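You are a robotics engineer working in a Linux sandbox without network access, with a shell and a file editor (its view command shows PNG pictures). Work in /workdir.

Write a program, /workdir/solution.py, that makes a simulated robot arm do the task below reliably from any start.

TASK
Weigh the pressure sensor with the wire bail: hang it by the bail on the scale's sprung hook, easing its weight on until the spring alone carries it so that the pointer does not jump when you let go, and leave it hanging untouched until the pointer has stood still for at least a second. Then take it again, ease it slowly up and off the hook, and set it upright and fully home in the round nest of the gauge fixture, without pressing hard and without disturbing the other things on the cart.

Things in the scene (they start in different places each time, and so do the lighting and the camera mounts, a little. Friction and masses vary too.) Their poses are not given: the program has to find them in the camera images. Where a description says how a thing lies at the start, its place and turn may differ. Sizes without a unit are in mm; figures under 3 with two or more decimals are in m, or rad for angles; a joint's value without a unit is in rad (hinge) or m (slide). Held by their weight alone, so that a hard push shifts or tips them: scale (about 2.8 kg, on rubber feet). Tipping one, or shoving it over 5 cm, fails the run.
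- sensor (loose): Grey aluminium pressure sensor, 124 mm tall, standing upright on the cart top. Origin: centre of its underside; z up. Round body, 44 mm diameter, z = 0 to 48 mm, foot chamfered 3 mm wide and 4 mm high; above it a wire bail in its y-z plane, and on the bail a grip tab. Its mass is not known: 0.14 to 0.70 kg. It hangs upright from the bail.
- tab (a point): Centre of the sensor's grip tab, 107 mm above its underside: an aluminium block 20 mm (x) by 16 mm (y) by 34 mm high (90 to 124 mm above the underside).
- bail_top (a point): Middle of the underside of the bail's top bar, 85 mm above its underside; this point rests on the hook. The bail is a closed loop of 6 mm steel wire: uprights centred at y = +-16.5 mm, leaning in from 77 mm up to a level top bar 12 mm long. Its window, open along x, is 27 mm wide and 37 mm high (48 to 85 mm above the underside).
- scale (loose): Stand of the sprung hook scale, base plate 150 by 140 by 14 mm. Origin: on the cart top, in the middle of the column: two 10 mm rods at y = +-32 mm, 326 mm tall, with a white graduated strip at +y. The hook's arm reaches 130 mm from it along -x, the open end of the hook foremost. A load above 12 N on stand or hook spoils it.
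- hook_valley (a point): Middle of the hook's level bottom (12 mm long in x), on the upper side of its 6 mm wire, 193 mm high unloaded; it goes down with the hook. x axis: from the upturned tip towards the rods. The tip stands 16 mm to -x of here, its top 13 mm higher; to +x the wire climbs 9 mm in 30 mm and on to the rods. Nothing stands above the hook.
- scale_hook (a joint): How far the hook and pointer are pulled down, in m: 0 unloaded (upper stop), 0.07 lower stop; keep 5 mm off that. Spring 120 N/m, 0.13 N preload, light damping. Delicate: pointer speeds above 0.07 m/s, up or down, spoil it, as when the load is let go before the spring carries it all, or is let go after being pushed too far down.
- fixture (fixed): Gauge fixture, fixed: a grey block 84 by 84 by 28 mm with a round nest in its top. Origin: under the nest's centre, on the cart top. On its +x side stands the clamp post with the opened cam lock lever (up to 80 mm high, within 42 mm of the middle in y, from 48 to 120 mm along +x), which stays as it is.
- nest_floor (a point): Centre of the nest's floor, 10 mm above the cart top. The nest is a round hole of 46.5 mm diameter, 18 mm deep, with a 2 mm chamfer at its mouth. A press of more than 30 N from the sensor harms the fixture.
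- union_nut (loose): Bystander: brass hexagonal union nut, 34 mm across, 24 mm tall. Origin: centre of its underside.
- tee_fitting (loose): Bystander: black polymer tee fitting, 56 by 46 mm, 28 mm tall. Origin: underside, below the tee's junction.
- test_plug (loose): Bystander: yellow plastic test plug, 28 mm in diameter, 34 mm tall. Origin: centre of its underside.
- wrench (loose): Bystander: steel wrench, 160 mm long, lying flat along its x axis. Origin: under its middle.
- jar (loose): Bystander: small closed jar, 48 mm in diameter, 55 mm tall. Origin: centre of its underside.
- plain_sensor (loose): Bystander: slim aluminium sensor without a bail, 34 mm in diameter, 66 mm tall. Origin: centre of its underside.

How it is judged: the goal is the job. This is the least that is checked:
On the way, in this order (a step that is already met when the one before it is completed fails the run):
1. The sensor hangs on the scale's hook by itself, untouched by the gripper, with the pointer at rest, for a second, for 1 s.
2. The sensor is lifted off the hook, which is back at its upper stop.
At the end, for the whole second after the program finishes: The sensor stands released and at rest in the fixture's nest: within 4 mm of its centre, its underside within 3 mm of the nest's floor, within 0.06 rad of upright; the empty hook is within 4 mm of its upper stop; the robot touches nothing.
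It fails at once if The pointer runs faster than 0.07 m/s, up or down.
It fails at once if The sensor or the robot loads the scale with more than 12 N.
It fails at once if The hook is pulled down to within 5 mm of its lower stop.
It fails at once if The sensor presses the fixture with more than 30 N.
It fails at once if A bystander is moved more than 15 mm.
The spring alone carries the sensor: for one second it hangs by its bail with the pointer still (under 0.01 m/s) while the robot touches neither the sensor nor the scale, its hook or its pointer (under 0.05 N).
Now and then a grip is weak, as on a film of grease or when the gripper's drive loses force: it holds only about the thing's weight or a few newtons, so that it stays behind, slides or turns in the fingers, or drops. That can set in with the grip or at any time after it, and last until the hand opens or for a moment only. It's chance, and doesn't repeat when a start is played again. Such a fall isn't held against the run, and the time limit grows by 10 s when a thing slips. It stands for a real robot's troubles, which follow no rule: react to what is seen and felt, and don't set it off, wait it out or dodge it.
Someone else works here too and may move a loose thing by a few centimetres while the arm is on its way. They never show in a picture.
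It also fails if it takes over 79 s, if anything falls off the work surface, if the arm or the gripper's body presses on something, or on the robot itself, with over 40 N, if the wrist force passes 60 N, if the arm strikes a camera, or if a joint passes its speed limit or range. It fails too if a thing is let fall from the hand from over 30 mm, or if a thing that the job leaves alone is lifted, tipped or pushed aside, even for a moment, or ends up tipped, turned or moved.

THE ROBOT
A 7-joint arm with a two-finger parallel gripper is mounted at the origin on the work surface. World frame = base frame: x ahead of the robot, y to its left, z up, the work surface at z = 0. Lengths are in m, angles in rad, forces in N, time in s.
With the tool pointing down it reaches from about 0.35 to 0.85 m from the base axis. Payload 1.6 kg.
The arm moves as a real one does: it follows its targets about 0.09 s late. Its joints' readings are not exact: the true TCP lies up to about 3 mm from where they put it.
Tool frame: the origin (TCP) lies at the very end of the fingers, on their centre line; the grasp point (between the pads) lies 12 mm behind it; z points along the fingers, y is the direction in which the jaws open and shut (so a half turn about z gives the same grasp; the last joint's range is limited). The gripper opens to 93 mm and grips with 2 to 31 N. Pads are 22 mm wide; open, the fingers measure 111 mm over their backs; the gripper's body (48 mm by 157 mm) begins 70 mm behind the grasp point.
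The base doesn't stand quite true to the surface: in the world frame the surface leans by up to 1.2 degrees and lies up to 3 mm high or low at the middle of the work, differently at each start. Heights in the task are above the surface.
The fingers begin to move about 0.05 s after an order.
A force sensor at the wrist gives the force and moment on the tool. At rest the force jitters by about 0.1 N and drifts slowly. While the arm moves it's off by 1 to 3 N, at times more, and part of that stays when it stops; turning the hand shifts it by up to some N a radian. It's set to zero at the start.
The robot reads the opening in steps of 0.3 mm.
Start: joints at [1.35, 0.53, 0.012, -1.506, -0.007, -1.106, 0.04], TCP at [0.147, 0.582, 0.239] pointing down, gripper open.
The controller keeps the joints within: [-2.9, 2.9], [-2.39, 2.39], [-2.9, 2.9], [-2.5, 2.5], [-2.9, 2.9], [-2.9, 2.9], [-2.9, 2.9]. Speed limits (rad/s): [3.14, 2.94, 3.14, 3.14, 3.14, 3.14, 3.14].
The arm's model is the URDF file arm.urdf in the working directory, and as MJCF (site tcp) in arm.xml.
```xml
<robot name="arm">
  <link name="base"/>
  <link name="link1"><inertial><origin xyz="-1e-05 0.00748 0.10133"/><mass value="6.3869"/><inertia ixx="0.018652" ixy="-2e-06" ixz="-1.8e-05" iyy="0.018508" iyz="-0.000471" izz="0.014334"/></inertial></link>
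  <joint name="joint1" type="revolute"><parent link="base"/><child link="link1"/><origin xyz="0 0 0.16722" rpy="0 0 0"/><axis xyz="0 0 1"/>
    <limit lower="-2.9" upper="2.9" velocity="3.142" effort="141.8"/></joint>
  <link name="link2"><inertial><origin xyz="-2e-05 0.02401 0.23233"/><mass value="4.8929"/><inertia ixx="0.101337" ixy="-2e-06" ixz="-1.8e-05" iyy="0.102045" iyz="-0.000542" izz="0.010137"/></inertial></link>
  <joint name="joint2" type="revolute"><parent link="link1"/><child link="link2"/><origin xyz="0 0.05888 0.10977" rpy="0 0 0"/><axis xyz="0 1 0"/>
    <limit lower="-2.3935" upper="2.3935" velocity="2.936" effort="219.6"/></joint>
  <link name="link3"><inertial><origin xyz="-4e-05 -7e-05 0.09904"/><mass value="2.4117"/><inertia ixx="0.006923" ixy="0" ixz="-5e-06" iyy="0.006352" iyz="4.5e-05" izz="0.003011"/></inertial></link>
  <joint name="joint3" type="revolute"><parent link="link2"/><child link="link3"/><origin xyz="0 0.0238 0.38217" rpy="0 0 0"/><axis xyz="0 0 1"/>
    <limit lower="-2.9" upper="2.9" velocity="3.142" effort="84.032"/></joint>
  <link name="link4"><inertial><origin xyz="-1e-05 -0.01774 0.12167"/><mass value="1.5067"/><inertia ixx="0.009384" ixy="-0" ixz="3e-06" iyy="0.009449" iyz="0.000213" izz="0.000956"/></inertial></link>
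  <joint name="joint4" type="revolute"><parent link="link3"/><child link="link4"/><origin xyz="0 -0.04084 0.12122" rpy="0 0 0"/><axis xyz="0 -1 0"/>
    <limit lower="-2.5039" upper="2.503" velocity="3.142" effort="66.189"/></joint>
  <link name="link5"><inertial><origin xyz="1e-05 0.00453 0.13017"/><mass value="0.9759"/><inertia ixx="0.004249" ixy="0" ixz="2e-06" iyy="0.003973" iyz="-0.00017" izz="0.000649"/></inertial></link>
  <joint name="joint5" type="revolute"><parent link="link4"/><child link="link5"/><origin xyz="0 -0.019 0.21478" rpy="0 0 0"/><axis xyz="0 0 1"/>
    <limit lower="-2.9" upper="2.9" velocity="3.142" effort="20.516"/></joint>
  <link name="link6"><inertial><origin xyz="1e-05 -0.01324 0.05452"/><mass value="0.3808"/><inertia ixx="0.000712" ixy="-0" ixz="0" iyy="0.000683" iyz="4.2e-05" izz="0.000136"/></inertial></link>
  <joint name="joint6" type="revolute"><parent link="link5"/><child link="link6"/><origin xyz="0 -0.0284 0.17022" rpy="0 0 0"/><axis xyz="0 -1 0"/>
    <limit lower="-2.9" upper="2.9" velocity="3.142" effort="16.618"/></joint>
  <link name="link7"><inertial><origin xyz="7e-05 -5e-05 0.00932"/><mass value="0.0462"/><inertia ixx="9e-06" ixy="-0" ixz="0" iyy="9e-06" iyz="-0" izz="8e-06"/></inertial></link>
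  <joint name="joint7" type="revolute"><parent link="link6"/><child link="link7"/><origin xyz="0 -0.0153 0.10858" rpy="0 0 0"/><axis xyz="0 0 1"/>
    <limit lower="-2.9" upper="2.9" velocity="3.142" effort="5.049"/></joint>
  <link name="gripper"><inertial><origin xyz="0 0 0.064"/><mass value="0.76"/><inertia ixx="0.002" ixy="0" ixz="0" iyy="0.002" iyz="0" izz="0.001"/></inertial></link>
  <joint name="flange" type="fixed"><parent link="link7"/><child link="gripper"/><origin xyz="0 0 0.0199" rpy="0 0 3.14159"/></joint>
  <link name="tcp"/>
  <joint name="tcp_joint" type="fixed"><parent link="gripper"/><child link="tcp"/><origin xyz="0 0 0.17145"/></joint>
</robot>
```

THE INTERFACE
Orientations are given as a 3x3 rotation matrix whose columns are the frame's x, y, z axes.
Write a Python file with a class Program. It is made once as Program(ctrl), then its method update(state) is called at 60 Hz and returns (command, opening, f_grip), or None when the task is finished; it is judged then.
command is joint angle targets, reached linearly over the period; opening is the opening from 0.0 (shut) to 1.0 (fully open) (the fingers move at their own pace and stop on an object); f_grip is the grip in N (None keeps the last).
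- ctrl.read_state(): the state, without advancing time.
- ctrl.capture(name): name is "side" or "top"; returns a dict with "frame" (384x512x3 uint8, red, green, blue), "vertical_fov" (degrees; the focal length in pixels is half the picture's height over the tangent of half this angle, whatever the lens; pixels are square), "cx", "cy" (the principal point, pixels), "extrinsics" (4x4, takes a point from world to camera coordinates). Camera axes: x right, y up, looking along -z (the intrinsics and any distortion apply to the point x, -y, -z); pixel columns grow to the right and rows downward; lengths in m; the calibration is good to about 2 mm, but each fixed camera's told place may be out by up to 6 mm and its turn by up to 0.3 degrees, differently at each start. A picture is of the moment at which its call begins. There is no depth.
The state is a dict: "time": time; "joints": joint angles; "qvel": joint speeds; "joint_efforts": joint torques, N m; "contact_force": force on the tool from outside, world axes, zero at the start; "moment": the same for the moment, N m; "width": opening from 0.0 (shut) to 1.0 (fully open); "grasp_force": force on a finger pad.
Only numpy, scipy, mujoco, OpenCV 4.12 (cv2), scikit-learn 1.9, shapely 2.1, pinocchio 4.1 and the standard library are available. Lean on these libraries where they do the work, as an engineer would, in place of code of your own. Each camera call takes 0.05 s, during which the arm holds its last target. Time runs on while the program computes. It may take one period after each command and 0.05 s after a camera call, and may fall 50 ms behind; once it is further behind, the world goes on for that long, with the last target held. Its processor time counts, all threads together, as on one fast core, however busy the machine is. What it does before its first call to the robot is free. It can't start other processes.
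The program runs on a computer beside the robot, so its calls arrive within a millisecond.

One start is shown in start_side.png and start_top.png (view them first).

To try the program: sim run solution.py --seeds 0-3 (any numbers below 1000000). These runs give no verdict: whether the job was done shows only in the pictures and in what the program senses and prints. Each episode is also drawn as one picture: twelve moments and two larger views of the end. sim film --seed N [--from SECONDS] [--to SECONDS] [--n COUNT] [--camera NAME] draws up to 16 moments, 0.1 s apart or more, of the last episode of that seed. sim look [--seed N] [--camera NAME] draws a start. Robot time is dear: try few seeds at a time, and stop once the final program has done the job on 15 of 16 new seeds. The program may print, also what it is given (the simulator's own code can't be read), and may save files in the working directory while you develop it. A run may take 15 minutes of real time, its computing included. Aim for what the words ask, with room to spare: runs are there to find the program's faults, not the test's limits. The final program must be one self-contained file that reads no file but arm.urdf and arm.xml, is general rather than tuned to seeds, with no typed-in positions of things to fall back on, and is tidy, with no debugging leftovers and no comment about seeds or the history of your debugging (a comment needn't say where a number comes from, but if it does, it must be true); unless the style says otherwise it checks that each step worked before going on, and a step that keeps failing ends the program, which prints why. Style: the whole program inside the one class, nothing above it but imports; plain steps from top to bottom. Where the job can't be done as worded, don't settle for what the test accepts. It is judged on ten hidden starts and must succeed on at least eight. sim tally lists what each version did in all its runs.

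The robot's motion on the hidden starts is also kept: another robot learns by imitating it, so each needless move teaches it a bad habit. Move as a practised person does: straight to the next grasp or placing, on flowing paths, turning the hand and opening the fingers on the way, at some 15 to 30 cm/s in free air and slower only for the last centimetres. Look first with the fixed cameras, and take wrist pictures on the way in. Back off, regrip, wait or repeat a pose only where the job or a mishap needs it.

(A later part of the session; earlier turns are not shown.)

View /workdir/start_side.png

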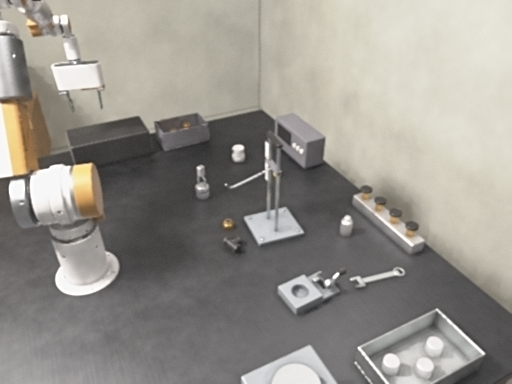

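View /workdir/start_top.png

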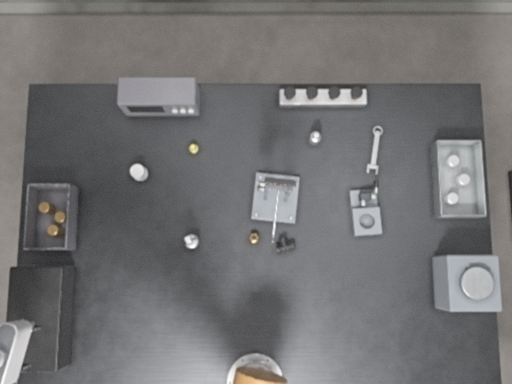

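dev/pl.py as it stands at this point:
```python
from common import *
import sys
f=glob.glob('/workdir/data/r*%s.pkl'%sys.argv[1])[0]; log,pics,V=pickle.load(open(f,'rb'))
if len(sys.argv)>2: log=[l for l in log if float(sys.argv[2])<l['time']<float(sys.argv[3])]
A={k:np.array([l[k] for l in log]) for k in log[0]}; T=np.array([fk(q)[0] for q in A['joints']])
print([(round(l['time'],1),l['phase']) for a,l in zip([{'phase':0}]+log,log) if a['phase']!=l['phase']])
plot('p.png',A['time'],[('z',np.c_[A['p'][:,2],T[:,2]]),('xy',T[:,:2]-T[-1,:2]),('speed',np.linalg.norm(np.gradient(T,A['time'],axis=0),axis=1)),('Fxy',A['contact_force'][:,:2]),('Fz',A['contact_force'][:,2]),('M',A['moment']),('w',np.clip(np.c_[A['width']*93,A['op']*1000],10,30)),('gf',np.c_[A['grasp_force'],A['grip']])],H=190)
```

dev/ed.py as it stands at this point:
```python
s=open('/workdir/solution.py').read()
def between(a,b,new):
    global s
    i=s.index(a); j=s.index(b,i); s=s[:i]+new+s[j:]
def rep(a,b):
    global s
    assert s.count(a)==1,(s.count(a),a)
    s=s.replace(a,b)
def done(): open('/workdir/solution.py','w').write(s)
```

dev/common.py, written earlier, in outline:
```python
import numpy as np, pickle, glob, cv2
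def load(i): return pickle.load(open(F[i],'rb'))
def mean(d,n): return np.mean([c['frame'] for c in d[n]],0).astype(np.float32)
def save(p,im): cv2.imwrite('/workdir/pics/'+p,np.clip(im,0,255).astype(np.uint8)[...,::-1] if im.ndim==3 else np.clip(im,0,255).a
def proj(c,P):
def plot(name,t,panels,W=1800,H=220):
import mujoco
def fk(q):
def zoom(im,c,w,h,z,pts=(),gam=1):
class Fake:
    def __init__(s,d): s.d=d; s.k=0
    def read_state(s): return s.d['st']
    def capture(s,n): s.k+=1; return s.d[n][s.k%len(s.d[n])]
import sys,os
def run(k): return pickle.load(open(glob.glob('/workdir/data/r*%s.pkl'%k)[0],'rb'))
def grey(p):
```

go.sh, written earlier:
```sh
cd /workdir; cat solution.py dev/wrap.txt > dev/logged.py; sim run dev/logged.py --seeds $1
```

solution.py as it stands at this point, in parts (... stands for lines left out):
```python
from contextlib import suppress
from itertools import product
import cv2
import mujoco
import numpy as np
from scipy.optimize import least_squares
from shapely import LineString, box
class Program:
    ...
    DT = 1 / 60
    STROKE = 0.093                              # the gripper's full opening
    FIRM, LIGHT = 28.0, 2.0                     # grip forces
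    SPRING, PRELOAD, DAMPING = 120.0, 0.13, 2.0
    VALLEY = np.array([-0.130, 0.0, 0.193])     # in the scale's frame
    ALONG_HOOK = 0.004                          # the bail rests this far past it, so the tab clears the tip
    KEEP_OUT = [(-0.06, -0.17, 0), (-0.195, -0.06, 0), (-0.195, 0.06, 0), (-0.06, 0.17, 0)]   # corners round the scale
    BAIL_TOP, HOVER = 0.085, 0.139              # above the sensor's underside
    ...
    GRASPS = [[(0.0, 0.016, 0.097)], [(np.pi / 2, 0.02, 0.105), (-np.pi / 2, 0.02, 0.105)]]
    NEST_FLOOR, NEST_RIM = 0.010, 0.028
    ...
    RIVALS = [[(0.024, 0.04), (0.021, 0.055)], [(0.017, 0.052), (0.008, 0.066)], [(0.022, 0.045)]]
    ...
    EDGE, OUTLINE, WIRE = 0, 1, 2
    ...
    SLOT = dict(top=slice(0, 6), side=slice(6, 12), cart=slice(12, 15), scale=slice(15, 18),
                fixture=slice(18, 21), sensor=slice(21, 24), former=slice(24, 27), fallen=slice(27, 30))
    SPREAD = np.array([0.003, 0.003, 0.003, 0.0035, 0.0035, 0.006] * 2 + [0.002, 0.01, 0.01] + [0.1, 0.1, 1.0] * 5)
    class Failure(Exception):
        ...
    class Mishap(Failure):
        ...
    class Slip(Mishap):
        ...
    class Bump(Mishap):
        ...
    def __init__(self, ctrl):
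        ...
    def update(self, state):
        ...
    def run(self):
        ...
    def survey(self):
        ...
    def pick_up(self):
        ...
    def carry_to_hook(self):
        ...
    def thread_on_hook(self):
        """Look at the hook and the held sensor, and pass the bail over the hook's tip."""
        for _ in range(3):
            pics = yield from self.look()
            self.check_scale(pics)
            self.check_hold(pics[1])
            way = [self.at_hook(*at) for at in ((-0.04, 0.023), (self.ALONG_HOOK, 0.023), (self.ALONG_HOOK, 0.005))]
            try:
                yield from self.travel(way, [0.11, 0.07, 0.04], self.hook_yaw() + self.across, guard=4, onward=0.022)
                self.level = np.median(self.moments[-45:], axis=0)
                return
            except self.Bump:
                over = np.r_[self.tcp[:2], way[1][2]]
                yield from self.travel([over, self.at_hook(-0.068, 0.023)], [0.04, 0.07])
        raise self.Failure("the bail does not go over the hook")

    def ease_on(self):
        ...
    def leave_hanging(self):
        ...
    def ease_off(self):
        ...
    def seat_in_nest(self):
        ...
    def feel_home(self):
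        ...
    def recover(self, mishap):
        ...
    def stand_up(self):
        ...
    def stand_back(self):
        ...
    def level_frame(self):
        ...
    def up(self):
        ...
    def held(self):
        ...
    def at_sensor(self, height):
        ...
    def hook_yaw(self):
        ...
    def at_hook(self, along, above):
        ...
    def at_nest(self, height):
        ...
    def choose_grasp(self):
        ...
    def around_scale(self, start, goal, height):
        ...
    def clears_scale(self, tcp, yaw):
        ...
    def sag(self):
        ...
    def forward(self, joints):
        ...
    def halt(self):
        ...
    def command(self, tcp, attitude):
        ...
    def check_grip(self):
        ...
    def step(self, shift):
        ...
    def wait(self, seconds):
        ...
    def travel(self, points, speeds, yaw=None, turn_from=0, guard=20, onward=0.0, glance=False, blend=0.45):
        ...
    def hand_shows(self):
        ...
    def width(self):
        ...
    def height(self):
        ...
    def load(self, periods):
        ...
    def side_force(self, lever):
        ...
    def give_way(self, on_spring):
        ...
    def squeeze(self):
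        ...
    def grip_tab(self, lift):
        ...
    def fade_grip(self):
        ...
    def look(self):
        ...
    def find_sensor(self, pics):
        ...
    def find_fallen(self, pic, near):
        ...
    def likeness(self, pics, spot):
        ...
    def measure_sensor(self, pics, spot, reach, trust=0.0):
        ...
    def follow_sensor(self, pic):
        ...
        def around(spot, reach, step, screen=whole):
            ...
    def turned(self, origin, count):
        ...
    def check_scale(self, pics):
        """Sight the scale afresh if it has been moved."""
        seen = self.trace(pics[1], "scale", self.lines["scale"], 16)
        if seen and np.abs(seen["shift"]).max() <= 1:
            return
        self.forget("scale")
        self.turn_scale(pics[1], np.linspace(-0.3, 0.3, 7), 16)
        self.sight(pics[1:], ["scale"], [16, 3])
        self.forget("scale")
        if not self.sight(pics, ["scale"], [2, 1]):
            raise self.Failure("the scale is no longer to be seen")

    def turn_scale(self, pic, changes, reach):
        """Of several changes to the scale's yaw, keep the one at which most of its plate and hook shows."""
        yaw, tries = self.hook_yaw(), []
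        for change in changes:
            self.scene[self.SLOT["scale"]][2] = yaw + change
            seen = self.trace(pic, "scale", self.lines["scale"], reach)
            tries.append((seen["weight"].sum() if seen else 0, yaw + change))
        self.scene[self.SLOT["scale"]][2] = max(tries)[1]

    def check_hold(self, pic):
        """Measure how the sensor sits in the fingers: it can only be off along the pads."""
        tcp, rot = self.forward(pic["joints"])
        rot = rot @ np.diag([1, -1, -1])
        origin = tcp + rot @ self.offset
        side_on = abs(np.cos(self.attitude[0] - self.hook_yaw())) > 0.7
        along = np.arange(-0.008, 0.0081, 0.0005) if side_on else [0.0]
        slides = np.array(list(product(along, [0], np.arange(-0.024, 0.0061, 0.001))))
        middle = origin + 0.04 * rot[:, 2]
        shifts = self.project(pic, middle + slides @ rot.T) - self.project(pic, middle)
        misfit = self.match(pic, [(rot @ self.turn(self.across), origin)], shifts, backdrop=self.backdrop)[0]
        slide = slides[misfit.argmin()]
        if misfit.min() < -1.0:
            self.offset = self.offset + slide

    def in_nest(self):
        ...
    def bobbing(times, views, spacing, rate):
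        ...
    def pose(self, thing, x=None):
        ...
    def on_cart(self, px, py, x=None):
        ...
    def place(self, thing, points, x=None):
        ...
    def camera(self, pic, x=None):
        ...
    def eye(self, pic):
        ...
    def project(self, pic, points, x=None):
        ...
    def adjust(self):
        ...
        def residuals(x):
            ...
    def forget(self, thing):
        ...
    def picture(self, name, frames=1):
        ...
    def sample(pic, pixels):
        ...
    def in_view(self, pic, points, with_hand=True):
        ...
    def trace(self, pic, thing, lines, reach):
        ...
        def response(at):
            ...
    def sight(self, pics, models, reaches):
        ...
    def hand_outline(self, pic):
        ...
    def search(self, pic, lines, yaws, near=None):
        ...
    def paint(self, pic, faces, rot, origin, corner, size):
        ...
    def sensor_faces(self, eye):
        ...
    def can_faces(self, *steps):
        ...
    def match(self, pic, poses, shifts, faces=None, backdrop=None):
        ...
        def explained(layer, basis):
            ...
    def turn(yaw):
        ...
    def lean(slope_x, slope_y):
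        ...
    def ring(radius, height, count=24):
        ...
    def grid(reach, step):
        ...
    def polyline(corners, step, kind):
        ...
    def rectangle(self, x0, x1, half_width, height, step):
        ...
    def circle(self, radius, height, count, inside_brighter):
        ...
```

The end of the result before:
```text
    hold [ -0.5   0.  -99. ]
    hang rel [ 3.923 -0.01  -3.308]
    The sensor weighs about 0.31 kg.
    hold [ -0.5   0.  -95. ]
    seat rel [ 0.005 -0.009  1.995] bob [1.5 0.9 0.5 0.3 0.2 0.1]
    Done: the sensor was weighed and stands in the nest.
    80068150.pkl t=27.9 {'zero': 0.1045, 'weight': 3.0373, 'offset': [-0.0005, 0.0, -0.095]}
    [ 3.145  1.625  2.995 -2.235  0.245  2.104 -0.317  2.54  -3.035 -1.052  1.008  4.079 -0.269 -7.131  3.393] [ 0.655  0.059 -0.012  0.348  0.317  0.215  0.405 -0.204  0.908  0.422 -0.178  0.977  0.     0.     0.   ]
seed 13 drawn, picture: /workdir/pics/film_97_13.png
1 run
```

```bash
cd /workdir/dev && python pl.py 80068150 8 20
```

View /workdir/pics/p.png

```text
[(8.0, 'carry_to_hook/travel'), (9.5, 'thread_on_hook/look'), (9.5, 'thread_on_hook/travel'), (11.8, 'thread_on_hook/look'), (11.8, 'thread_on_hook/travel'), (13.7, 'ease_on/step'), (15.6, 'ease_on/fade_grip'), (17.2, 'leave_hanging/wait'), (17.4, 'leave_hanging'), (19.1, 'ease_off/grip_tab'), (19.9, 'ease_off/step')]
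```

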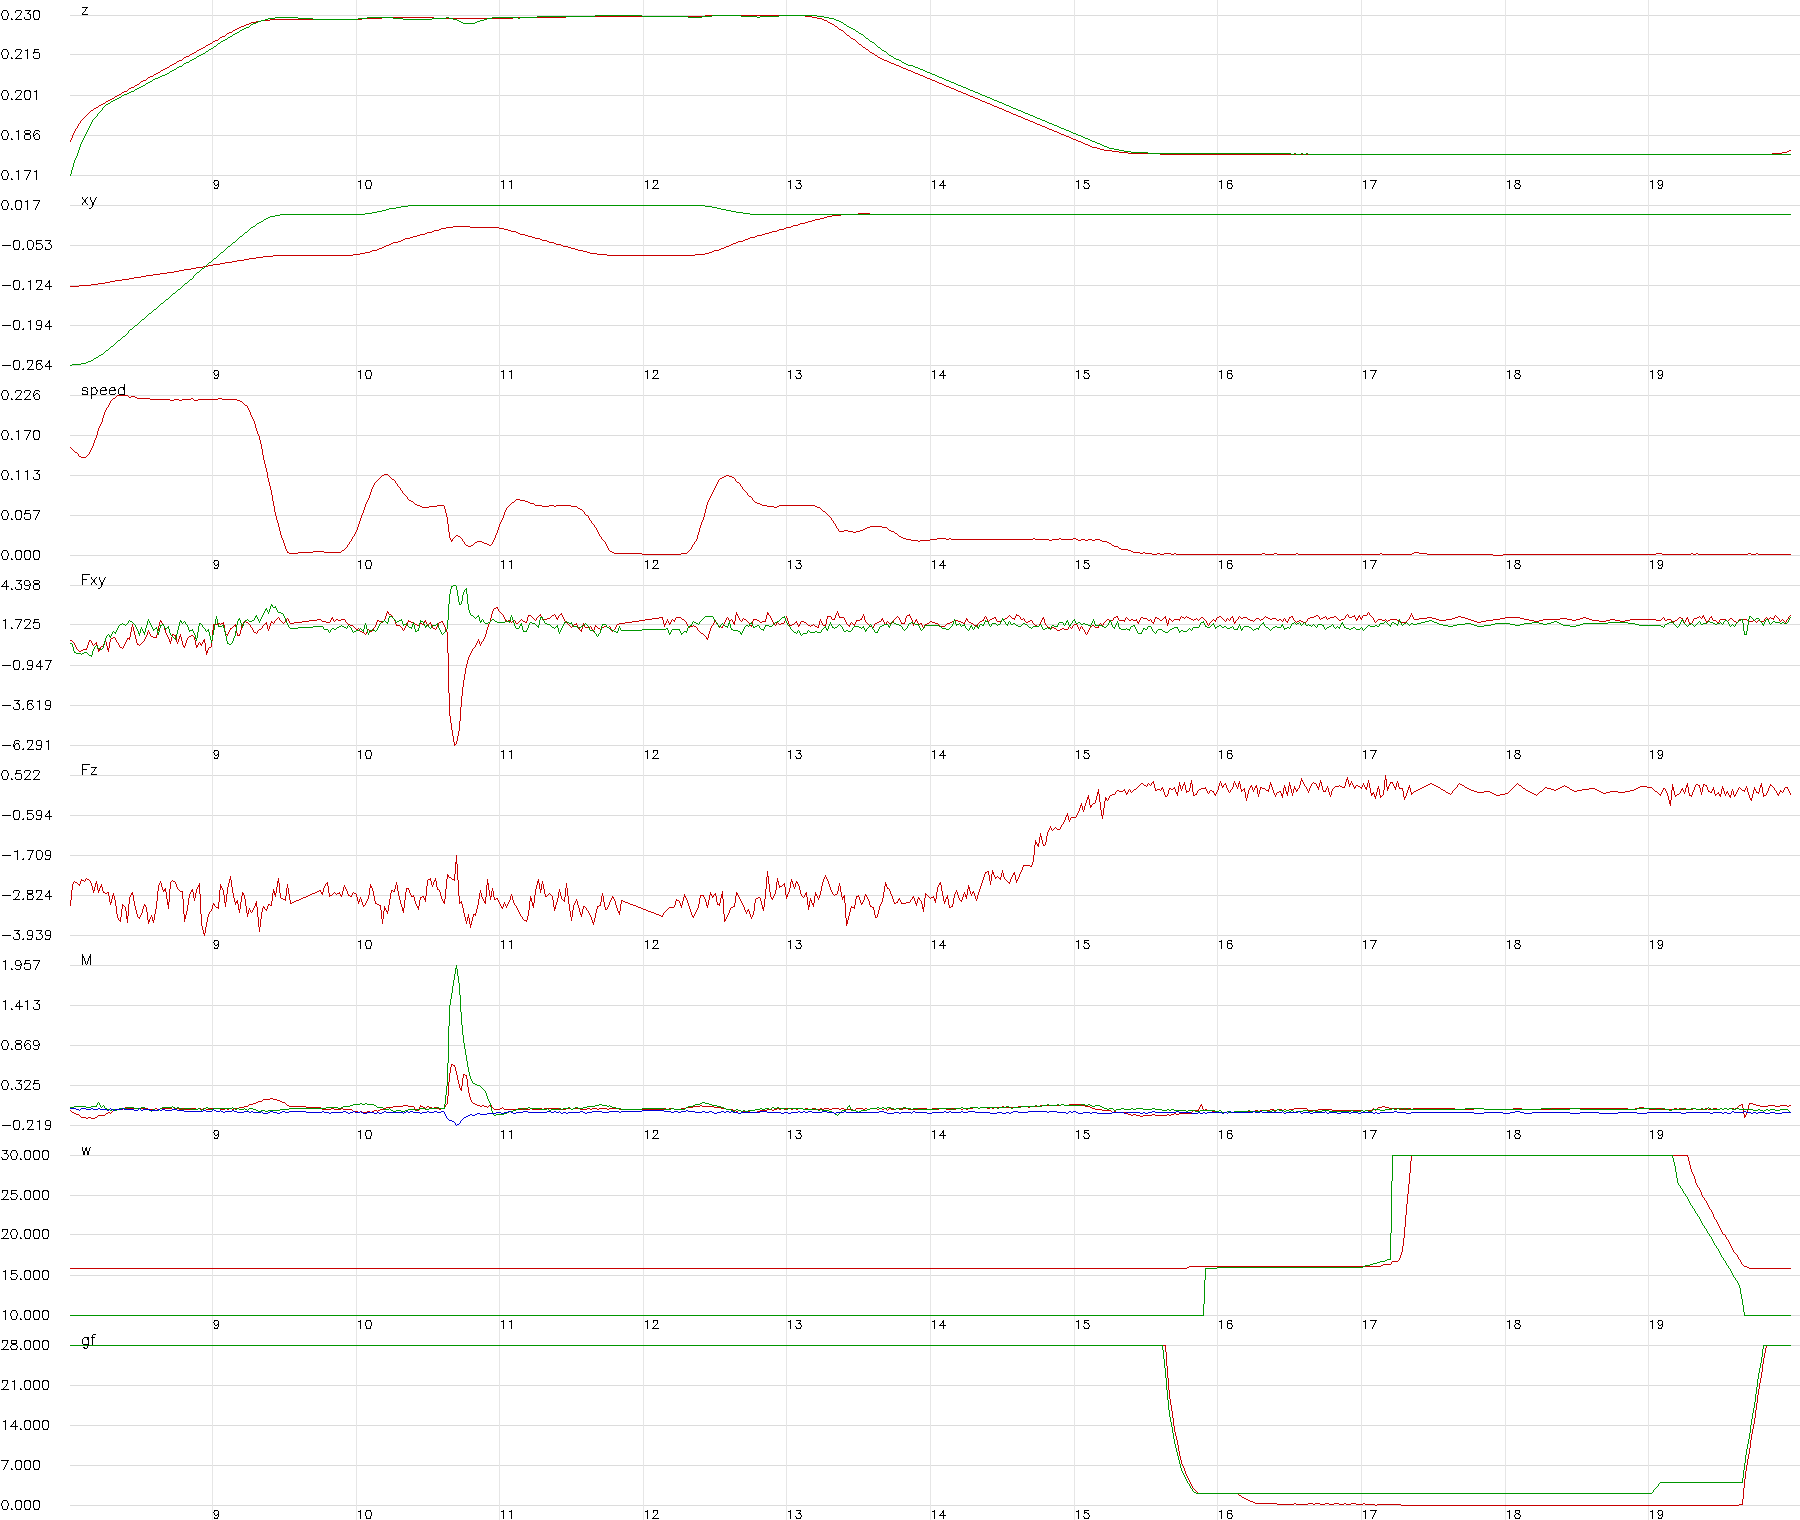

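```bash
cd /workdir/dev && python - <<'E'
from ed import *
rep("""            except self.Bump:
                over""","""            except self.Bump:
                print(f"Mishap at {self.state['time']:.1f} s: the bail ran into the hook.")
                over""")
done()
E
cd ..; awk 'length>120{print FNR": "length}' solution.py; sed -n 1,200p solution.py; python - <<'E'
import re
s=open('/workdir/solution.py').read()
for n in set(re.findall(r'def (\w+)',s))|set(re.findall(r'\b([A-Z_]{3,})\b',s))|set(re.findall(r'self\.(\w+)',s)):
    if len(re.findall(r'\b'+n+r'\b',s))<2: print('once',n)
E
```

```text
from contextlib import suppress
from itertools import product

import cv2
import mujoco
import numpy as np
from scipy.optimize import least_squares
from shapely import LineString, box


class Program:
    """Weighs the bail sensor on the sprung hook, then seats it in the gauge fixture.

    run() lists the steps. They are generators that yield once per control period.
    """

    DT = 1 / 60
    STROKE = 0.093                              # the gripper's full opening
    FIRM, LIGHT = 28.0, 2.0                     # grip forces
    SPRING, PRELOAD, DAMPING = 120.0, 0.13, 2.0
    VALLEY = np.array([-0.130, 0.0, 0.193])     # in the scale's frame
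    ALONG_HOOK = 0.004                          # the bail rests this far past it, so the tab clears the tip
    KEEP_OUT = [(-0.06, -0.17, 0), (-0.195, -0.06, 0), (-0.195, 0.06, 0), (-0.06, 0.17, 0)]   # corners round the scale
    BAIL_TOP, HOVER = 0.085, 0.139              # above the sensor's underside
    # Grasps, best first: the hand's turn against the sensor, the tab's width and the fingertips' height.
    GRASPS = [[(0.0, 0.016, 0.097)], [(np.pi / 2, 0.02, 0.105), (-np.pi / 2, 0.02, 0.105)]]
    NEST_FLOOR, NEST_RIM = 0.010, 0.028

    # The jar, the plain sensor and a bare can, as the radius and top height of each of their steps.
    RIVALS = [[(0.024, 0.04), (0.021, 0.055)], [(0.017, 0.052), (0.008, 0.066)], [(0.022, 0.045)]]
    # Kinds of model line: a top face's edge, the hand's silhouette, a bright wire.
    EDGE, OUTLINE, WIRE = 0, 1, 2
    # The scene estimate: each camera's turn and shift, the cart top's height and slopes, and the x, y
    # and yaw of each thing ("former" is where the sensor stood before). SPREAD is how far each may be off.
    SLOT = dict(top=slice(0, 6), side=slice(6, 12), cart=slice(12, 15), scale=slice(15, 18),
                fixture=slice(18, 21), sensor=slice(21, 24), former=slice(24, 27), fallen=slice(27, 30))
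    SPREAD = np.array([0.003, 0.003, 0.003, 0.0035, 0.0035, 0.006] * 2 + [0.002, 0.01, 0.01] + [0.1, 0.1, 1.0] * 5)

    class Failure(Exception):
        """The job cannot go on."""

    class Mishap(Failure):
        """The sensor is not where it should be: find it and take it again."""

    class Slip(Mishap):
        """The fingers did not hold the sensor."""

    class Bump(Mishap):
        """The hand or its load ran into something."""

    def __init__(self, ctrl):
        self.ctrl = ctrl
        self.model = mujoco.MjModel.from_xml_path("arm.xml")
        self.data = mujoco.MjData(self.model)

        self.plate = self.rectangle(-0.07, 0.08, 0.07, 0.014, 0.013)
        wire = self.polyline([[-0.122, 0, 0.192], [-0.094, 0, 0.2], [-0.02, 0, 0.224]], 0.004, self.WIRE)
        self.lines = dict(scale=np.vstack([self.rectangle(-0.07, 0.08, 0.07, 0.014, 0.008), wire]),
                          fixture=np.vstack([self.rectangle(-0.0428, 0.0428, 0.0428, self.NEST_RIM, 0.007),
                                             self.circle(0.0236, self.NEST_RIM, 16, False)]))
        self.lines["fallen"] = np.vstack([self.rectangle(-0.061, -0.017, 0.02, 0.024, 0.005),
                                          self.rectangle(0.028, 0.062, 0.0095, 0.024, 0.005)])
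        rounding = self.ring(0.021, 0) @ self.turn(np.pi / 24).T
        self.hand_body = np.vstack([rounding + np.sign(rounding) * [0.0025, 0.0566, 0] - [0, 0, 0.09],
                                    rounding + np.sign(rounding) * [0.0042, 0.058, 0] - [0, 0, 0.172]])
        cells = product(np.linspace(-0.027, 0.027, 19), np.arange(-0.018, 0.124, 0.003))
        self.sensor_screen = np.array([(u, z) for u, z in cells if z < 0.09 or abs(u) < 0.017])

        self.scene = np.zeros(len(self.SPREAD))
        self.sightings, self.glances = [], []
        self.attitude = np.zeros(3)
        self.forces, self.moments = [], []      # the wrist's readings in every period so far
        self.unloaded = []                      # its vertical readings with the fingers open
        self.holding = self.on_hook = self.weighed = self.seated = False
        self.opening, self.grip = self.STROKE, self.FIRM
        self.across, self.tab_width, self.fingertips = self.GRASPS[0][0]
        self.steps = self.run()

    def update(self, state):
        self.state = state
        self.forces.append(state["contact_force"])
        self.moments.append(state["moment"])
        if self.width() > 0.03:
            self.unloaded.append(state["contact_force"][2])
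        try:
            next(self.steps)
        except StopIteration:
            return None
        except self.Failure as why:
            print("Stopped:", why)
            return None
        return self.joints, self.opening / self.STROKE, self.grip

    # ------------------------------------------------------------------ the job

    def run(self):
        self.halt()
        self.survey()
        mishaps = 0
        while not self.seated:
            try:
                if not self.on_hook:
                    yield from self.pick_up()
                    if not self.weighed:
                        yield from self.carry_to_hook()
                        yield from self.thread_on_hook()
                        yield from self.ease_on()
                if self.on_hook:
                    yield from self.leave_hanging()
                    yield from self.ease_off()
                yield from self.seat_in_nest()
            except self.Mishap as what:
                print(f"Mishap at {self.state['time']:.1f} s: {what}.")
                mishaps += 1
                if mishaps > 6:
                    raise self.Failure("too many mishaps")
                yield from self.recover(what)
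        print("Done: the sensor was weighed and stands in the nest.")

    def survey(self):
        """Find the scale, the fixture and the sensor before the arm moves."""
        pics = [self.picture("top", 2), self.picture("side", 2)]
        for thing, outline in (("scale", self.plate), ("fixture", self.lines["fixture"])):
            fits = self.search(pics[0], outline, np.radians(np.arange(-44, 45, 4)))
            if not fits or fits[0][0] < 0.5:
                raise self.Failure(f"the {thing} is not to be seen")
            self.scene[self.SLOT[thing]] = fits[0][1:]
        if abs(self.hook_yaw()) > 0.55:
            # The plate is nearly square, so it may have been found a quarter turn out.
            self.turn_scale(pics[0], [0, -np.sign(self.hook_yaw()) * np.pi / 2], 3)
        self.sight(pics[:1], ["scale", "fixture"], [2])
        self.sight(pics[1:], ["scale", "fixture"], [9])
        self.sightings = []
        self.sight(pics, ["scale", "fixture"], [1.5, 1])
        self.backdrop = pics[1]
        if not self.find_sensor(pics):
            raise self.Failure("the sensor is not to be seen")

    def pick_up(self):
        """Come down over the sensor, look once more, and grip the tab."""
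        if np.linalg.norm(self.tcp - self.at_sensor(self.fingertips)) > 0.005:
            self.opening = 0.055
            above = self.at_sensor(self.HOVER)
            way = self.around_scale(self.tcp, above, max(self.tcp[2], 0.24))
            back = ([self.tcp] + way)[-1][:2] - above[:2]
            if np.linalg.norm(back) > 0.05:
                way.append(np.r_[above[:2] + 0.035 * back / np.linalg.norm(back), above[2] + 0.075])
            yield from self.travel(way + [above], [0.28] * len(way) + [0.17], self.choose_grasp(), glance=True)
            self.follow_sensor((yield from self.look())[1])
            yaw = self.choose_grasp()
            if abs(yaw - self.attitude[0]) > 0.3:
                yield from self.travel([self.at_sensor(self.HOVER)], 0.09, yaw)
            way = [self.at_sensor(self.HOVER - 0.005), self.at_sensor(self.fingertips)]
            yield from self.travel(way, 0.09, yaw, guard=6)
        self.zero = np.mean(self.unloaded)
        self.offset = np.array([0, 0, -self.fingertips])
        yield from self.grip_tab(0.004)

    def carry_to_hook(self):
        """Lift the sensor and bring it in front of the hook, feeling its weight on the way."""
        start = len(self.forces) + 30
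        ready = self.at_hook(-0.068, 0.023)
        way = [self.tcp + 0.095 * self.up()] + self.around_scale(self.tcp, ready, ready[2])
        speeds = [0.16] + [0.22] * len(way)
        yield from self.travel(way + [ready], speeds, self.hook_yaw() + self.across, turn_from=1)
        self.weight = self.zero - np.mean(self.forces[start:], axis=0)[2]
        if not 1.0 < self.weight < 7.4:
            raise self.Failure(f"the hand carries {self.weight:.1f} N, which is not the sensor's weight")

    def thread_on_hook(self):
        """Look at the hook and the held sensor, and pass the bail over the hook's tip."""
        for _ in range(3):
            pics = yield from self.look()
            self.check_scale(pics)
            self.check_hold(pics[1])
            way = [self.at_hook(*at) for at in ((-0.04, 0.023), (self.ALONG_HOOK, 0.023), (self.ALONG_HOOK, 0.005))]
            try:
                yield from self.travel(way, [0.11, 0.07, 0.04], self.hook_yaw() + self.across, guard=4, onward=0.022)
                self.level = np.median(self.moments[-45:], axis=0)
                return
            except self.Bump:
                print(f"Mishap at {self.state['time']:.1f} s: the bail ran into the hook.")
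                over = np.r_[self.tcp[:2], way[1][2]]
                yield from self.travel([over, self.at_hook(-0.068, 0.023)], [0.04, 0.07])
        raise self.Failure("the bail does not go over the hook")

    def ease_on(self):
        """Lower the sensor to the height at which the hand carries none of its weight, and let go.

        Once the bail is on the hook, every force reading tells that height through the spring's rate.
        """
        marks, speed, settled = [], -self.velocity[2], 0
        lowest = self.at_hook(0, -0.063)[2]
        for _ in range(600):
            on_spring = self.weight - self.load(6)
            if marks or on_spring > 0.55:
                marks.append(self.height() - (self.load(1) + self.DAMPING * speed) / self.SPRING)
            steer = self.give_way(on_spring)
            if np.linalg.norm(steer) > 0.002:
                marks = marks[-8:]
once INTER_AREA
once update
once __init__
once BORDER_REPLICATE
once INTER_CUBIC
```

```bash
cd /workdir && sim run solution.py --seeds 200-205 2>&1
```

```text
seed 200: ran (25.36 s, 1.16 s of it while the program computed)
  peaks (forces smoothed over 0.04 s; joint_speed as a share of its limit): {'wrist_N': 10.06, 'joint_speed': 0.29}
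  printed:
    The sensor weighs about 0.30 kg.
    Done: the sensor was weighed and stands in the nest.
seed 201: ran (24.78 s, 1.1 s of it while the program computed)
  peaks (forces smoothed over 0.04 s; joint_speed as a share of its limit): {'wrist_N': 7.7, 'joint_speed': 0.19}
  printed:
    The sensor weighs about 0.25 kg.
    Done: the sensor was weighed and stands in the nest.
seed 202: ran (28.65 s, 1.05 s of it while the program computed)
  peaks (forces smoothed over 0.04 s; joint_speed as a share of its limit): {'wrist_N': 5.72, 'joint_speed': 0.33}
  printed:
    The sensor weighs about 0.48 kg.
    Done: the sensor was weighed and stands in the nest.
seed 203: ran (27.72 s, 1.21 s of it while the program computed)
  peaks (forces smoothed over 0.04 s; joint_speed as a share of its limit): {'wrist_N': 6.74, 'joint_speed': 0.27}; upsets: ['sensor was moved 23 mm at 2.9 s']
  printed:
    The sensor weighs about 0.57 kg.
    Done: the sensor was weighed and stands in the nest.
seed 204: ran (26.12 s, 1.1 s of it while the program computed)
  peaks (forces smoothed over 0.04 s; joint_speed as a share of its limit): {'wrist_N': 5.6, 'joint_speed': 0.34}
  printed:
    The sensor weighs about 0.45 kg.
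    Done: the sensor was weighed and stands in the nest.
seed 205: ran (10.43 s, 1.08 s of it while the program computed)
  peaks (forces smoothed over 0.04 s; joint_speed as a share of its limit): {'wrist_N': 5.99, 'joint_speed': 0.21}; upsets: ['sensor was moved 21 mm at 2.9 s']
  printed:
    Stopped: the scale is no longer to be seen
seed 200 drawn, picture: /workdir/pics/film_103_200.png
seed 201 drawn, picture: /workdir/pics/film_103_201.png
seed 202 drawn, picture: /workdir/pics/film_103_202.png
seed 203 drawn, picture: /workdir/pics/film_103_203.png
seed 204 drawn, picture: /workdir/pics/film_103_204.png
seed 205 drawn, picture: /workdir/pics/film_103_205.png
6 run
```

View /workdir/pics/film_103_205.png

```bash
cd /workdir && sh dev/go.sh 205 2>&1
```

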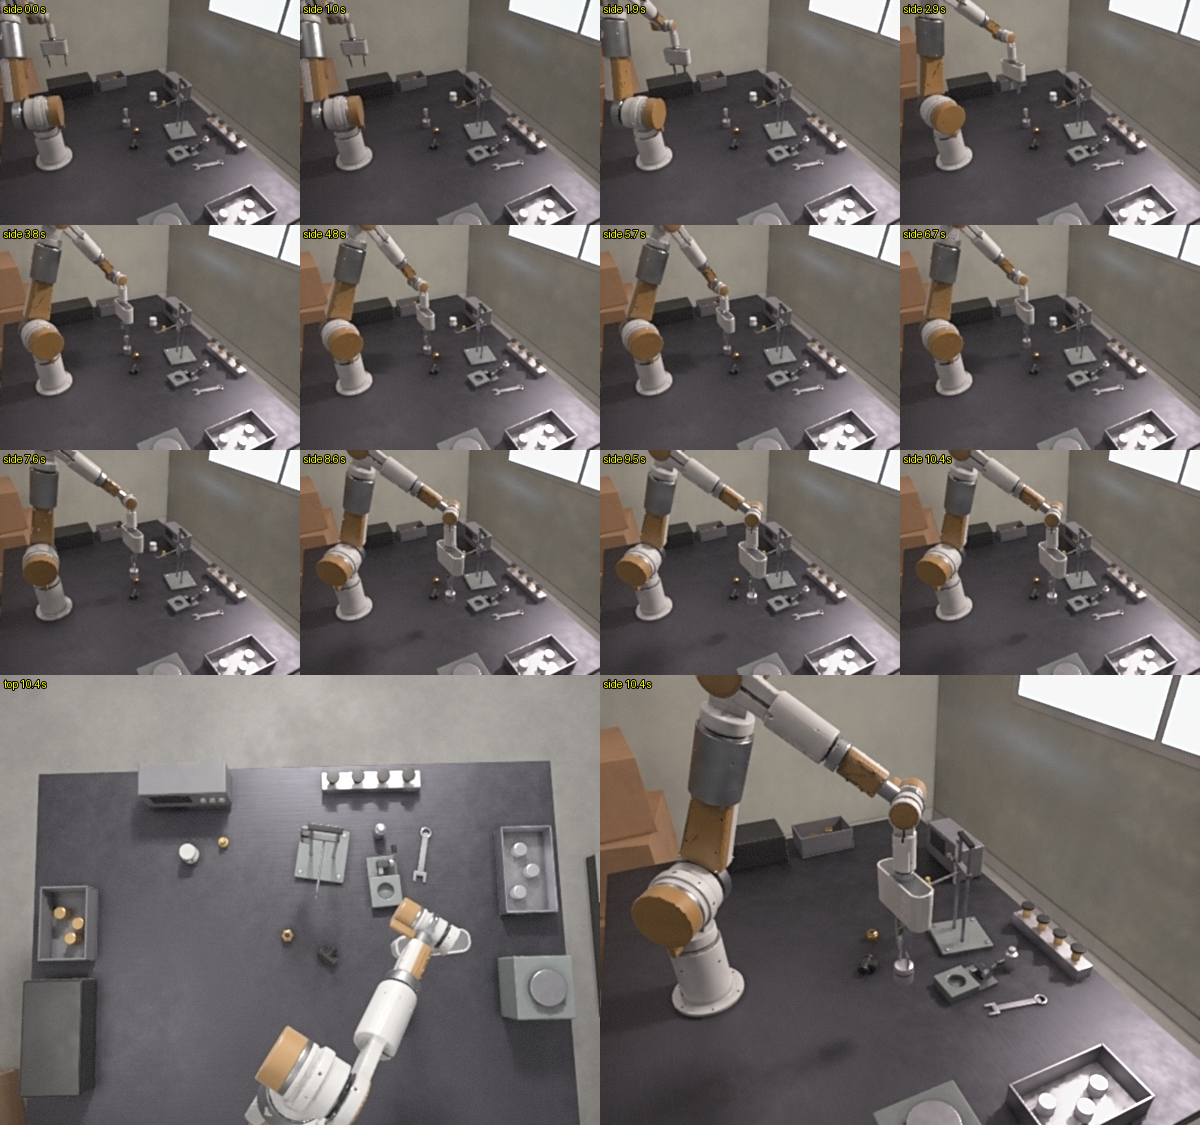

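```text
seed 205: ran (16.26 s, 1.36 s of it while the program computed)
  peaks (forces smoothed over 0.04 s; joint_speed as a share of its limit): {'wrist_N': 5.99, 'joint_speed': 0.21}; upsets: ['sensor was moved 21 mm at 2.9 s']
  printed:
    hold [  0.   0. -98.]
    Stopped: the spring does not take the sensor's weight
    95389417.pkl t=15.0 {'zero': 0.1916, 'weight': 4.8081, 'offset': [0.0, 0.0, -0.098]}
    [ 0.772  1.963  0.451 -2.004  0.888  0.763  1.045  0.411  1.828 -0.398  1.853  1.006 -0.267  6.62   1.539] [ 0.604 -0.208 -0.173  0.572 -0.251  0.075  0.422  0.075  0.07   0.423  0.097  0.07   0.     0.     0.   ]
seed 205 drawn, picture: /workdir/pics/film_104_205.png
1 run
```

```bash
cd /workdir/dev && cat > t21.py <<'E'
from common import *
from solution import Program
L,pics,V=run('95389417'); P=Program(None); top=grey(pics[0])
for name,o in (('scale',P.plate),('fixture',P.lines['fixture'])):
    print(name,np.round(P.search(top,o,np.radians(np.arange(-44,45,4)))[:5],3))
fits=P.search(top,P.plate,np.radians(np.arange(-44,45,4)))[:3]; pts=[]
for f in fits: P.scene[15:18]=f[1:]; pts.append(P.project(top,P.place('scale',P.plate[:,:3])))
save('z.png',zoom(top['frame'],(300,165),180,130,6,pts))
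o=[]
for i in range(len(F)):
    P=Program(Fake(load(i))); pic=P.picture('top',2)
    a=P.search(pic,P.plate,np.radians(np.arange(-44,45,4))); b=P.search(pic,P.lines['fixture'],np.radians(np.arange(-44,45,4)))
    g=lambda a:(a[0][0],(a+[(0,)])[1][0],a[0][0]-(a+[(0,)])[1][0])
    o.append(g(a)+g(b))
o=np.array(o); print(np.sort(o,0)[[0,1,2,3,4,-2,-1]])
E
python t21.py
```

View /workdir/pics/z.png

```text
scale [[ 0.578  0.604 -0.274  0.14 ]
 [ 0.56   0.643 -0.067 -0.14 ]
 [ 0.527  0.595 -0.22   0.14 ]
 [ 0.513  0.682 -0.07  -0.14 ]
 [ 0.509  0.571 -0.649  0.   ]]
fixture [[ 0.965  0.574 -0.247  0.07 ]
 [ 0.665  0.634 -0.238  0.14 ]
 [ 0.509  0.652 -0.088 -0.14 ]
 [ 0.445  0.442  0.629  0.   ]
 [ 0.444  0.541 -0.619  0.   ]]
[[0.604 0.481 0.005 0.887 0.454 0.2  ]
 [0.619 0.496 0.04  0.905 0.46  0.205]
 [0.681 0.51  0.064 0.915 0.473 0.209]
 [0.686 0.515 0.101 0.918 0.475 0.213]
 [0.686 0.515 0.103 0.918 0.498 0.23 ]
 [0.955 0.652 0.394 0.97  0.756 0.464]
 [0.966 0.681 0.445 0.971 0.77  0.465]]
```

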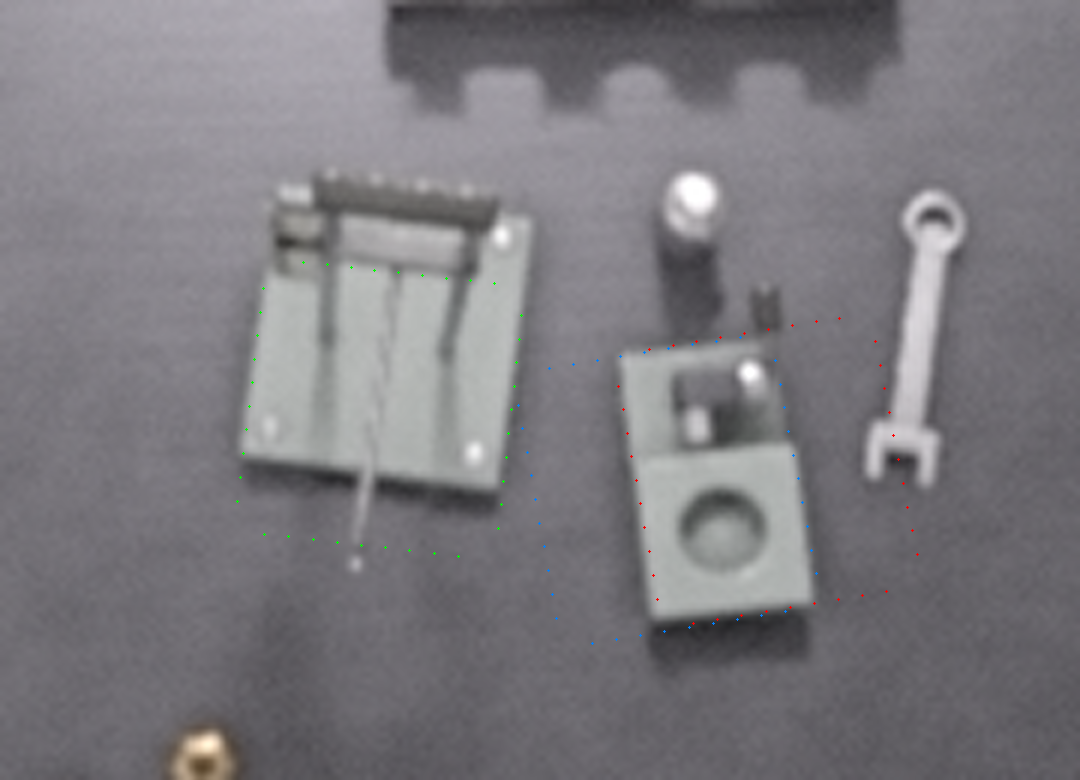

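```bash
cd /workdir/dev && cat > t22.py <<'E'
from common import *
from solution import Program
S=np.load('/workdir/data/scenes.npy'); D=[]
for i in range(len(F)):
    P=Program(Fake(load(i))); D.append(([P.picture('top',2),P.picture('side',2)],S[i,15:18]))
L,pics,V=run('95389417'); D.append(([grey(pics[0]),grey(pics[1])],np.array([.682,-.07,-.14])))
P=Program(None); P.holding=False
pl=P.rectangle(-0.07,0.08,0.07,0.014,0.011)
M=dict(full=P.plate,three=pl[pl[:,0]<.079],corners=pl[(pl[:,0]<.079)|(abs(pl[:,1])>.04)])
for n,m in M.items():
    o=[];v=[]
    for pics,t in D:
        fits=P.search(pics[0],m,np.radians(np.arange(-44,45,4)))[:5]
        ok=[np.hypot(f[1]-t[0],f[2]-t[1])<.015 and abs(f[3]-t[2])<.15 for f in fits]
        if not any(ok): print('missing',t); continue
        k=ok.index(True); o.append((fits[k][0],fits[k][0]-max([f[0] for f,g in zip(fits,ok) if not g]+[0])))
        w=[]
        for f in fits:
            P.scene[15:18]=f[1:]; w.append([(lambda s:s['weight'].sum() if s else 0)(P.trace(p,'scale',P.lines['scale'],r)) for p,r in zip(pics,(3,7))])
        w=np.array(w); r=np.delete(w,k,0); v.append((w[k].sum(),*(w[k]-r.max(0)),w[k].sum()-r.sum(1).max()))
    print(n,np.sort(o,0)[:5].T,np.sort(v,0)[:5].T,sep='\n')
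E
python t22.py
```

```text
full
[[ 0.513  0.604  0.619  0.681  0.686]
 [-0.065  0.005  0.04   0.064  0.101]]
[[41.866 45.398 45.673 47.952 48.702]
 [-3.357 -2.602 -2.179 -2.093 -1.651]
 [-9.73  -5.577 -4.671 -4.656 -2.375]
 [-6.401 -6.371 -0.429  0.278  0.93 ]]
three
[[ 0.694  0.799  0.811  0.811  0.82 ]
 [-0.001  0.062  0.085  0.114  0.122]]
[[41.823 47.952 48.702 49.304 49.573]
 [-1.652 -1.42  -1.146 -1.14  -1.026]
 [-4.671 -3.997 -2.783 -0.565  0.227]
 [-0.734  2.758  2.831  3.881  5.232]]
corners
[[0.668 0.711 0.749 0.768 0.785]
 [0.053 0.113 0.121 0.161 0.172]]
[[41.823 45.673 47.952 48.702 49.362]
 [-2.32  -2.093 -1.754 -1.395 -1.146]
 [-4.671 -3.997 -2.861 -2.783 -2.747]
 [-0.734  2.634  2.831  2.979  4.751]]
```

```bash
cd /workdir/dev && cat > t23.py <<'E'
exec(open('t22.py').read().split('for n,m in')[0])
m=M['corners']; o=[]
for i,(pics,t) in enumerate(D):
    fits=P.search(pics[0],m,np.radians(np.arange(-44,45,4)))[:4]
    w=[]
    for f in fits:
        P.scene[15:18]=f[1:]; w.append(sum([(lambda s:s['weight'].sum() if s else 0)(P.trace(p,'scale',P.lines['scale'],r)) for p,r in zip(pics,(2,7))]))
    c=np.array([f[0] for f in fits])+np.array(w)/100
    o.append((fits[0][0]-fits[1][0],c[0]-c[1:].max(),i,np.round(fits[:2],2).tolist(),np.round(w)))
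for x in sorted(o)[:8]: print(x)
print(np.sort([x[1] for x in o])[:8])
E
python t23.py
```

```text
(np.float32(0.053252995), np.float64(0.31394238710403455), 30, [[0.67, 0.7, 0.07, 0.14], [0.61, 0.58, -0.62, 0.0]], array([56., 30., 30.,  0.]))
(np.float32(0.11273122), np.float32(0.38774884), 61, [[0.71, 0.68, 0.06, 0.28], [0.6, 0.47, 0.63, 0.0]], array([57., 30., 15., 27.], dtype=float32))
(np.float32(0.12113023), np.float64(0.37552031517028805), 64, [[0.79, 0.7, 0.15, 0.28], [0.66, 0.57, -0.63, 0.0]], array([54., 29., 31.,  0.]))
(np.float32(0.16050911), np.float32(0.3940568), 36, [[0.89, 0.64, 0.07, -0.28], [0.73, 0.58, -0.63, 0.0]], array([54., 31., 40., 15.], dtype=float32))
(np.float32(0.17237288), np.float32(0.30988216), 70, [[0.91, 0.62, -0.03, 0.07], [0.74, 0.57, -0.63, 0.0]], array([46., 32., 30., 38.], dtype=float32))
(np.float32(0.18492949), np.float64(0.44772307395935074), 72, [[0.75, 0.68, -0.07, -0.14], [0.56, 0.47, 0.64, 0.0]], array([54., 27., 28.,  0.]))
(np.float32(0.1850093), np.float64(0.6559159302711487), 12, [[0.86, 0.66, 0.07, 0.0], [0.68, 0.58, -0.63, 0.0]], array([62., 15.,  0., 26.]))
(np.float32(0.19200754), np.float64(0.5919187307357787), 29, [[0.79, 0.67, 0.06, -0.21], [0.6, 0.46, 0.63, 0.0]], array([58., 15., 19.,  0.]))
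[0.31  0.314 0.318 0.356 0.363 0.365 0.376 0.378]
```

```bash
cd /workdir/dev && python - <<'E'
from ed import *
rep("""        self.plate = self.rectangle(-0.07, 0.08, 0.07, 0.014, 0.013)
""","""        # The scale's base plate, less the middle of its far edge, which the column may hide.
        plate = self.rectangle(-0.07, 0.08, 0.07, 0.014, 0.011)
        self.plate = plate[(plate[:, 0] < 0.079) | (np.abs(plate[:, 1]) > 0.04)]
""")
between("""        for thing, outline in (("scale", self.plate)""","""        self.sight(pics[:1], ["scale", "fixture"], [2])""",'''        yaws = np.radians(np.arange(-44, 45, 4))
        fixtures, plates = self.search(pics[0], self.lines["fixture"], yaws), self.search(pics[0], self.plate, yaws)[:4]
        if not fixtures or not plates or min(fixtures[0][0], plates[0][0]) < 0.5:
            raise self.Failure("the scale or the fixture is not to be seen")
        self.scene[self.SLOT["fixture"]] = fixtures[0][1:]
        # The plate is nearly square, so a strongly turned one may have been found a quarter turn out.
        plates += [(score, x, y, yaw - np.sign(yaw) * np.pi / 2) for score, x, y, yaw in plates if abs(yaw) > 0.55]
        self.choose_scale(plates, pics, [3, 7])
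''')
rep("""        self.turn_scale(pics[1], np.linspace(-0.3, 0.3, 7), 16)
""","""        x, y, yaw = self.scene[self.SLOT["scale"]]
        self.choose_scale([(0, x, y, yaw + change) for change in np.linspace(-0.3, 0.3, 7)], pics[1:], [16])
""")
between("    def turn_scale","    def check_hold",'''    def choose_scale(self, fits, pics, reaches):
        """Keep the best of the fits (score, x, y, yaw), counting in how much of the plate and hook shows there."""
        def worth(fit):
            self.scene[self.SLOT["scale"]] = fit[1:]
            seen = [self.trace(pic, "scale", self.lines["scale"], reach) for pic, reach in zip(pics, reaches)]
            return fit[0] + sum(s["weight"].sum() for s in seen if s) / 100

        self.scene[self.SLOT["scale"]] = max(fits, key=worth)[1:]

''')
done()
E
cat grab.py; cd ..; sim run dev/grab.py --seeds 300-347 2>&1 | tail -3; ls data/g*.pkl | wc -l
```

```text
import numpy as np, pickle, os, time
class Program:
    def __init__(s, ctrl):
        s.c=ctrl
    def update(s, st):
        d={n:[s.c.capture(n) for i in range(2)] for n in ('top','side')}
        d['st']=st
        k=len(os.listdir('/workdir/data'))
        pickle.dump(d,open('/workdir/data/g%d.pkl'%time.time_ns(),'wb'))
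        return None
seed 347: ran (1.5 s)
  peaks (forces smoothed over 0.04 s; joint_speed as a share of its limit): {'wrist_N': 0.01, 'joint_speed': 0.0}
48 run
120
```

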